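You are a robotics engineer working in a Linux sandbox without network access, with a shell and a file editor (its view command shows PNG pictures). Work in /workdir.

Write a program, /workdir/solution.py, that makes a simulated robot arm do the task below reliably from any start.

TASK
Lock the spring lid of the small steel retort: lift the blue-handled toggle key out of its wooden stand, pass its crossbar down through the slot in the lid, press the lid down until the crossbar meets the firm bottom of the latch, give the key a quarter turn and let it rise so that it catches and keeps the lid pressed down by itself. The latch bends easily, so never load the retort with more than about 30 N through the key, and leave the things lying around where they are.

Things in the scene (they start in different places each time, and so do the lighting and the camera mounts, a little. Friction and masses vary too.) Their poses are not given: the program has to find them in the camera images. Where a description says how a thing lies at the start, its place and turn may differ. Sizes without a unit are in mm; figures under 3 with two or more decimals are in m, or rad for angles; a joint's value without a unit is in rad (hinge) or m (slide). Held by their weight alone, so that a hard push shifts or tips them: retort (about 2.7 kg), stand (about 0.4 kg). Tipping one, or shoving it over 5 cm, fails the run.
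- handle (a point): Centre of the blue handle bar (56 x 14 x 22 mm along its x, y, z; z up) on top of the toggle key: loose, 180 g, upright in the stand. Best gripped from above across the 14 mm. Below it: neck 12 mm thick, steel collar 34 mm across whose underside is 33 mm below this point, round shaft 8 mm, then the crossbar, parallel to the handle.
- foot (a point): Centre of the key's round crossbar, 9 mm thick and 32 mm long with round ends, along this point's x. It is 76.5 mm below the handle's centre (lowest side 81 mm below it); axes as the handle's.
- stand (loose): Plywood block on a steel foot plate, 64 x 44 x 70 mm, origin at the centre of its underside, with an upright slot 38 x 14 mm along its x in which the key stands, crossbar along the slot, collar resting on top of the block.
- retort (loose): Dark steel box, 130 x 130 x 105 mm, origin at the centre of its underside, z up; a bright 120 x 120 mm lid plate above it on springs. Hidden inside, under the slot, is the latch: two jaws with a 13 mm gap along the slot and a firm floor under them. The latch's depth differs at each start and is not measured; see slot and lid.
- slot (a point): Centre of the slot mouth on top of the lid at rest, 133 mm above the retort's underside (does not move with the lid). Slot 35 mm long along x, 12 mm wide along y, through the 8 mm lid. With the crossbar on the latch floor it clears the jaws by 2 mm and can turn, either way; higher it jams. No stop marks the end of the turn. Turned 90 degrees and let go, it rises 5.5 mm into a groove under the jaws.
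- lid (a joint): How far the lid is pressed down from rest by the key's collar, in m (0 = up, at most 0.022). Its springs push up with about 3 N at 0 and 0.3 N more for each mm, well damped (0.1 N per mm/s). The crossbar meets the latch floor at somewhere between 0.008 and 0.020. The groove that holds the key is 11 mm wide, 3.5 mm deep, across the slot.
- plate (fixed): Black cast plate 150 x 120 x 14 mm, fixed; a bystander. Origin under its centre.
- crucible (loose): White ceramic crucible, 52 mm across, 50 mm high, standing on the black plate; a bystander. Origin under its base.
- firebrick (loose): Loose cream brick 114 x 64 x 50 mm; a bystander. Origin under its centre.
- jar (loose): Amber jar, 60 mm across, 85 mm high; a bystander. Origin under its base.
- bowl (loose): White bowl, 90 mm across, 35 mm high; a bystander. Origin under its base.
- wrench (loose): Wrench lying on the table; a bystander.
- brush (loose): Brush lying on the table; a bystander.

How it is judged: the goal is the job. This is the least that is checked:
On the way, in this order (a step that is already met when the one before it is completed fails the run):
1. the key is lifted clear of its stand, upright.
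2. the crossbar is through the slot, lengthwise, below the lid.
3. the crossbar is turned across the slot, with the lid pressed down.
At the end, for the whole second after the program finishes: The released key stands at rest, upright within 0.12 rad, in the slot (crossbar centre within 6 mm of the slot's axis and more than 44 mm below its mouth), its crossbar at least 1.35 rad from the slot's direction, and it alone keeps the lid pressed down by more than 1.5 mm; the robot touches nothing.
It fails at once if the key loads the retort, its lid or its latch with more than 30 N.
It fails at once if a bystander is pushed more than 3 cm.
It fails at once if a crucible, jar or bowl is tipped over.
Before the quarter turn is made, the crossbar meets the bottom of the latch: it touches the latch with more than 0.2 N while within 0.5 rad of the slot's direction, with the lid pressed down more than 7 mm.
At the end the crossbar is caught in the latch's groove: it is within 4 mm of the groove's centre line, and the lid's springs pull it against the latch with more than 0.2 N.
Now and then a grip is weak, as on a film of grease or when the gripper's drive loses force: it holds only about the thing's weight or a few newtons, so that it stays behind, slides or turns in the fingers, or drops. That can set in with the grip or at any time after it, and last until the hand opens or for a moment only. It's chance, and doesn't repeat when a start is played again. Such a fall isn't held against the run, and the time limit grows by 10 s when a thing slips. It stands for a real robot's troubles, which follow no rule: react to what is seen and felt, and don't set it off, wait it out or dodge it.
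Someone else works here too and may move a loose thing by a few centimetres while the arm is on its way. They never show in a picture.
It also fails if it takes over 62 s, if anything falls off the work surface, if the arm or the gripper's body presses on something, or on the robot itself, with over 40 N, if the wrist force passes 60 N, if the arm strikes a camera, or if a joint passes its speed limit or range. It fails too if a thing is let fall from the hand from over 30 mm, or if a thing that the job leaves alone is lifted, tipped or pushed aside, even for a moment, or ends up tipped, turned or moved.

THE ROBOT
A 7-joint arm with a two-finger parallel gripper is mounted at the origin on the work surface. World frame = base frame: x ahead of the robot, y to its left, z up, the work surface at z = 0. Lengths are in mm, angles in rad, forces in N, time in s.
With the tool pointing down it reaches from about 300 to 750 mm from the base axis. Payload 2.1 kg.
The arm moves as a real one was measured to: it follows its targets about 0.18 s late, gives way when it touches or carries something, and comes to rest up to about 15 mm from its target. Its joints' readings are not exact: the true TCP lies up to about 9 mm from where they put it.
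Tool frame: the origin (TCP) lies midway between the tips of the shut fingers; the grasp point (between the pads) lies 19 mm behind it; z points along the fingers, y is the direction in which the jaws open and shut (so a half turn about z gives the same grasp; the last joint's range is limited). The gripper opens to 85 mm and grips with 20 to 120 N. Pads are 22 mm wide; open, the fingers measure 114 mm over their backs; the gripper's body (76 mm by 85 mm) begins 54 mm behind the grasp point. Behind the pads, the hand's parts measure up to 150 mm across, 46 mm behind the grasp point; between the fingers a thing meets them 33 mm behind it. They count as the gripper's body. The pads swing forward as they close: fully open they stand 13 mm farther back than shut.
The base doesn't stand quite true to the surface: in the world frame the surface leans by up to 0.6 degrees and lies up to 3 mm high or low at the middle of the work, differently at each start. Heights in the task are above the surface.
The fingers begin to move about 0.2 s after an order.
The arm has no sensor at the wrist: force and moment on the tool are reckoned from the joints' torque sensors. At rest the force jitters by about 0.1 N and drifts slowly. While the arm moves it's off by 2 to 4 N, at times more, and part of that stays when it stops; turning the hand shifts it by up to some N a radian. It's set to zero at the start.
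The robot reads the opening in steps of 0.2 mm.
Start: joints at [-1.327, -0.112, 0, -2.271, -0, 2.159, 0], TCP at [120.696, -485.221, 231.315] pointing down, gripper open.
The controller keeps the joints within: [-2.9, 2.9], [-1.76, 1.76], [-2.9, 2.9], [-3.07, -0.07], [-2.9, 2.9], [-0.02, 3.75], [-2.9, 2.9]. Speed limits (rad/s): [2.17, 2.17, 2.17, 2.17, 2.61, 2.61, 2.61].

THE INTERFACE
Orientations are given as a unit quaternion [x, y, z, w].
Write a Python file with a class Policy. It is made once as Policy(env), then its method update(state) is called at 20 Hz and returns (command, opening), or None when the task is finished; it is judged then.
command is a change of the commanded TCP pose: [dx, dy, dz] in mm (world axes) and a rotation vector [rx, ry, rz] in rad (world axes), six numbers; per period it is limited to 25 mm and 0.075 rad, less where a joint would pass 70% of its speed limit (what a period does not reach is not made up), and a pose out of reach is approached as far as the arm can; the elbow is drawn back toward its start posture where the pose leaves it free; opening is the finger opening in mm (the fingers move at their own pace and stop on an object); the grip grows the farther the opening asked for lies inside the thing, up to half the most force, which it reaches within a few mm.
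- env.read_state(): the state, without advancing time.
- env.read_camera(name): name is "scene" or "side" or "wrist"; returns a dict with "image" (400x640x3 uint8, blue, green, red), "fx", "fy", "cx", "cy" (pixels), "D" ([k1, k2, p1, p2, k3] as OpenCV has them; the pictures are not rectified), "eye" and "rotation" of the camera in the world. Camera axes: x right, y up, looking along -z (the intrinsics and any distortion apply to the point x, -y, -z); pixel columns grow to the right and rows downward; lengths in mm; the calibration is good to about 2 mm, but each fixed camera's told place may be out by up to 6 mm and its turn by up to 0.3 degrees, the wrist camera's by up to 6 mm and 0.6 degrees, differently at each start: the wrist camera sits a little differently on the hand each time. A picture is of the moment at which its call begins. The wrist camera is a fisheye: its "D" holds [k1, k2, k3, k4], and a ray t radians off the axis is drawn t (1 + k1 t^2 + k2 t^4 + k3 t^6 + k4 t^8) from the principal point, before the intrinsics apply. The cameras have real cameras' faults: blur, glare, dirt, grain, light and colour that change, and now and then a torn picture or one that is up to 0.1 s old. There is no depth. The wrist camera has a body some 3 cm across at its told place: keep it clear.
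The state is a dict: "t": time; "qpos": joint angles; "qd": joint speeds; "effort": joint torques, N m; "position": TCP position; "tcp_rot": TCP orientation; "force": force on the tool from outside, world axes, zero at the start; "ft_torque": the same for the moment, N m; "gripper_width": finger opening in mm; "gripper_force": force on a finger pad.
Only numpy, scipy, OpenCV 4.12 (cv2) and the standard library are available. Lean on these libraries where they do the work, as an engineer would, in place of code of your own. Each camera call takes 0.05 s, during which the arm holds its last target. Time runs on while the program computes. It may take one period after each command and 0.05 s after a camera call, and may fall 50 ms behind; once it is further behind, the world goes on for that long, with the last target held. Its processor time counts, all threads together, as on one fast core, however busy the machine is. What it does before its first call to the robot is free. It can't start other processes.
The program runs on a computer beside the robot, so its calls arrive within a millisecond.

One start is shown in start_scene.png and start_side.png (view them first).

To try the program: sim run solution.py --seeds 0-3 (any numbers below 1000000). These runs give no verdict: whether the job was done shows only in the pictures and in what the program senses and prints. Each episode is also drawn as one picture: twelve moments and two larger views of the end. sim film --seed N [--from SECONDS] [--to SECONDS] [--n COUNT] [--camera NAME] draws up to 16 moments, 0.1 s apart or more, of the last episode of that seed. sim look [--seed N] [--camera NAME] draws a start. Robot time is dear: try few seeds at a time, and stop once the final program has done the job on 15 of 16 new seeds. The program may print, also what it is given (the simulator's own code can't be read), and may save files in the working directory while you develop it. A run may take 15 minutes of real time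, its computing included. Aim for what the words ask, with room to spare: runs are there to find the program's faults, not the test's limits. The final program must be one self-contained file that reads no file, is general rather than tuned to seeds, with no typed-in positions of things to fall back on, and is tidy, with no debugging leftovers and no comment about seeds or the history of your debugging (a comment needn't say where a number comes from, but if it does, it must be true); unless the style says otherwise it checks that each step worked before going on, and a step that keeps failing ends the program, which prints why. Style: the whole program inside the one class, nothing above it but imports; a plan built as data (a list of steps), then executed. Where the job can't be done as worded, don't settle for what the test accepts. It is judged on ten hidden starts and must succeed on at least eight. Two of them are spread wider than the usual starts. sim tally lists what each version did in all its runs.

View /workdir/start_scene.png

View /workdir/start_side.png

```bash
cd /workdir; ls -la; sim --help; sim run --help; sim film --help; sim look --help; nproc; python3 -V
```

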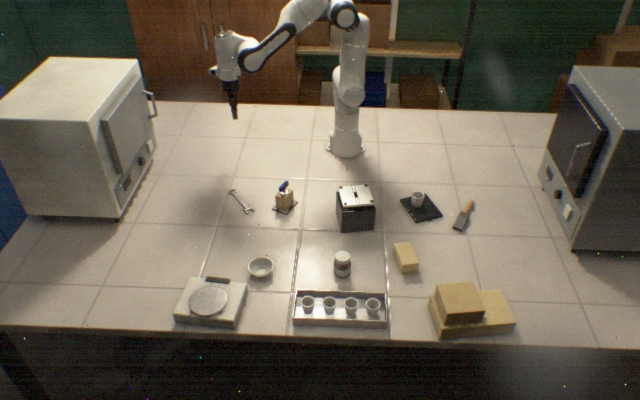

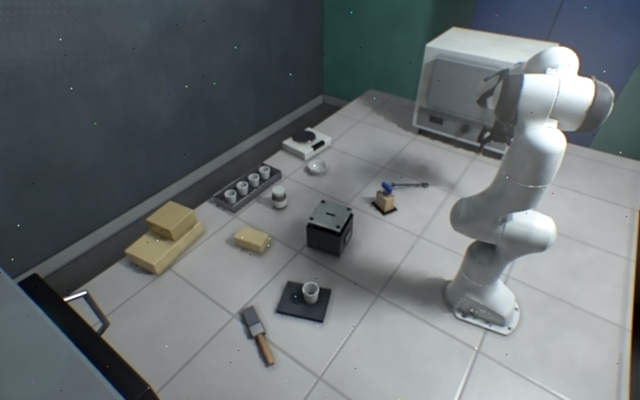

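```text
total 692
drwxr-xr-x  3 agent agent   4096 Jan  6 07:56 .
drwxr-xr-x 23 root  root    4096 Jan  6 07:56 ..
drwxr-xr-x  2 agent agent   4096 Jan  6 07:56 pics
-rw-r--r--  1 agent agent 400671 Jan  1  1970 start_scene.png
-rw-r--r--  1 agent agent 294843 Jan  1  1970 start_side.png
usage: sim [-h] {run,look,film,tally} ...

positional arguments:
  {run,look,film,tally}

options:
  -h, --help            show this help message and exit
usage: sim run [-h] [--seeds SEEDS] [--film] program

positional arguments:
  program

options:
  -h, --help     show this help message and exit
  --seeds SEEDS
  --film
usage: sim film [-h] [--seed SEED] [--from START] [--to STOP] [--n N]
                [--camera CAMERA]

options:
  -h, --help       show this help message and exit
  --seed SEED
  --from START
  --to STOP
  --n N
  --camera CAMERA
usage: sim look [-h] [--seed SEED] [--camera CAMERA]

options:
  -h, --help       show this help message and exit
  --seed SEED
  --camera CAMERA
4
Python 3.13.15
```

```bash
cd /workdir; for s in 1 2 3; do sim look --seed $s --camera scene; done; sim look --seed 1 --camera wrist; sim look --seed 1 --camera side; ls pics; python3 -c "import cv2,scipy,numpy;print(cv2.__version__,scipy.__version__,numpy.__version__)"; python3 -c "import matplotlib"
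```

```text
picture: /workdir/pics/look_1.png
picture: /workdir/pics/look_2.png
picture: /workdir/pics/look_3.png
picture: /workdir/pics/look_4.png
picture: /workdir/pics/look_5.png
look_1.png
look_2.png
look_3.png
look_4.png
look_5.png
4.12.0 1.16.1 2.3.5
Traceback (most recent call last):
  File "<string>", line 1, in <module>
    import matplotlib
ModuleNotFoundError: No module named 'matplotlib'
```

```bash
cd /workdir; python3 -c "
import cv2,numpy as np
I=[cv2.imread(f'pics/look_{i}.png') for i in range(1,6)]
print([i.shape for i in I])
cv2.imwrite('m.png',np.vstack([np.hstack(I[:2]),np.hstack(I[2:4])]))"
```

View /workdir/m.png

```text
[(400, 640, 3), (400, 640, 3), (400, 640, 3), (400, 640, 3), (400, 640, 3)]
```

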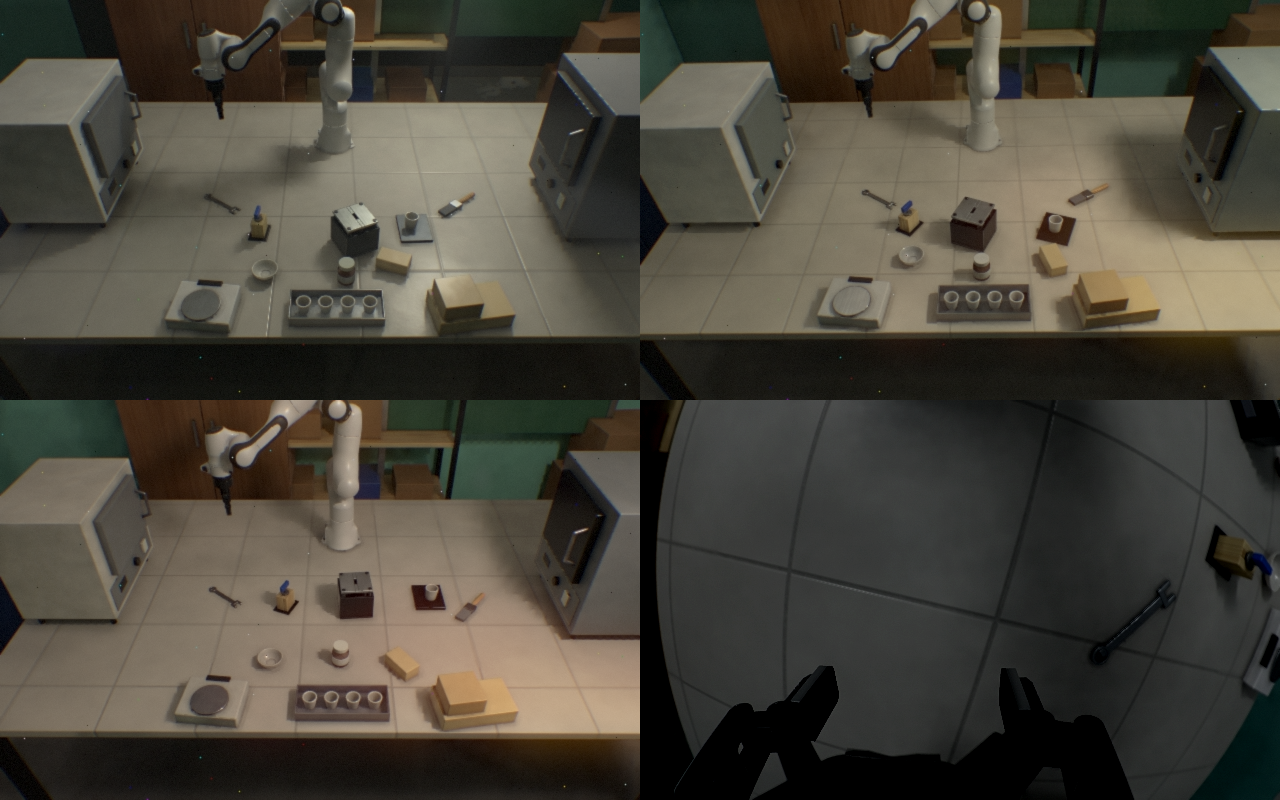

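```bash
cd /workdir; mkdir -p d; cat > probe0.py <<'E'
import numpy as np, pickle, time, os
from scipy.spatial.transform import Rotation as R
class Policy:
    def __init__(s,env): s.env=env
    def update(s,st):
        np.set_printoptions(precision=4,suppress=True)
        print(st)
        o={}
        for n in ['scene','side','wrist']:
            c=s.env.read_camera(n); o[n]=c
            print(n,{k:v for k,v in c.items() if k!='image'})
        o['st']=st
        i=len([f for f in os.listdir('/workdir/d') if f.startswith('s0_')])
        pickle.dump(o,open(f'/workdir/d/s0_{i}.pkl','wb'))
        return None
E
time sim run probe0.py --seeds 0-1; ls d pics
```

```text
seed 0: ran (1.45 s)
  peaks (forces smoothed over 0.04 s; joint_speed as a share of its limit): {'wrist_N': 0.09, 'joint_speed': 0.0}
  printed:
    {'t': 0.0, 'qpos': array([-1.327 , -0.1128,  0.    , -2.2701, -0.    ,  2.1591,  0.    ]), 'qd': array([-0.0024, -0.0015, -0.0022,  0.0001,  0.001 ,  0.0046,  0.0005]), 'effort': array([ -0.0469, -25.6335,  -0.1589,  22.2683,   0.5834,   2.3931,
             0.1454]), 'position': array([ 120.8097, -485.6159,  232.2272]), 'tcp_rot': array([ 0.7878, -0.6159,  0.0007,  0.0006]), 'force': array([0., 0., 0.]), 'ft_torque': array([-0.0038, -0.0024, -0.0057]), 'gripper_force': 0.0, 'gripper_width': 85.417}
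    scene {'fx': 504.2222222222223, 'fy': 504.2222222222223, 'cx': 333.5, 'cy': 211.38888888888889, 'D': array([-0.0024,  0.    ,  0.    ,  0.    ,  0.    ]), 'eye': array([1999.0562,   -7.8939, 1330.7621]), 'rotation': array([0.2954, 0.2916, 0.6493, 0.6373])}
    side {'fx': 365.2888888888889, 'fy': 365.2888888888889, 'cx': 319.5, 'cy': 199.5, 'D': array([-0.05,  0.06,  0.  ,  0.  ,  0.  ]), 'eye': array([ -0.6516, 835.1062, 987.9313]), 'rotation': array([-0.1227,  0.403 ,  0.8637, -0.2768])}
    wrist {'fx': 298.772, 'fy': 298.904, 'cx': 315.316, 'cy': 209.78400000000002, 'D': array([-0.0191, -0.0103,  0.0081, -0.003 ]), 'eye': array([ 120.0308, -406.9255,  375.6568]), 'rotation': array([-0.1524, -0.0185,  0.1201,  0.9808])}
seed 1: ran (1.45 s)
  peaks (forces smoothed over 0.04 s; joint_speed as a share of its limit): {'wrist_N': 0.13, 'joint_speed': 0.0}
  printed:
    {'t': 0.0, 'qpos': array([-1.327 , -0.1128,  0.    , -2.2701,  0.    ,  2.1592, -0.    ]), 'qd': array([-0.0021, -0.0007,  0.0028,  0.0016,  0.0014,  0.0019,  0.0009]), 'effort': array([  0.2078, -25.7209,   0.1246,  22.2477,   0.5947,   2.3887,
             0.144 ]), 'position': array([ 120.7956, -485.6195,  232.2266]), 'tcp_rot': array([ 0.7878, -0.6159,  0.0007,  0.0006]), 'force': array([0., 0., 0.]), 'ft_torque': array([ 0.0056, -0.0128,  0.0038]), 'gripper_force': 0.0, 'gripper_width': 85.417}
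    scene {'fx': 504.2222222222223, 'fy': 504.2222222222223, 'cx': 333.5, 'cy': 211.38888888888889, 'D': array([-0.0024,  0.    ,  0.    ,  0.    ,  0.    ]), 'eye': array([2012.2432,  -21.1974, 1278.0157]), 'rotation': array([0.3027, 0.2965, 0.6399, 0.6411])}
    side {'fx': 365.2888888888889, 'fy': 365.2888888888889, 'cx': 319.5, 'cy': 199.5, 'D': array([-0.05,  0.06,  0.  ,  0.  ,  0.  ]), 'eye': array([  7.002 , 855.4666, 999.0607]), 'rotation': array([-0.1249,  0.3998,  0.87  , -0.2601])}
    wrist {'fx': 298.772, 'fy': 298.904, 'cx': 315.316, 'cy': 209.78400000000002, 'D': array([-0.0191, -0.0103,  0.0081, -0.003 ]), 'eye': array([ 120.0243, -406.9282,  375.6481]), 'rotation': array([-0.1524, -0.0185,  0.1201,  0.9808])}
2 run
d:
s0_0.pkl
s0_1.pkl

pics:
look_1.png
look_2.png
look_3.png
look_4.png
look_5.png

real	0m3.752s
user	0m0.022s
sys	0m0.007s
```

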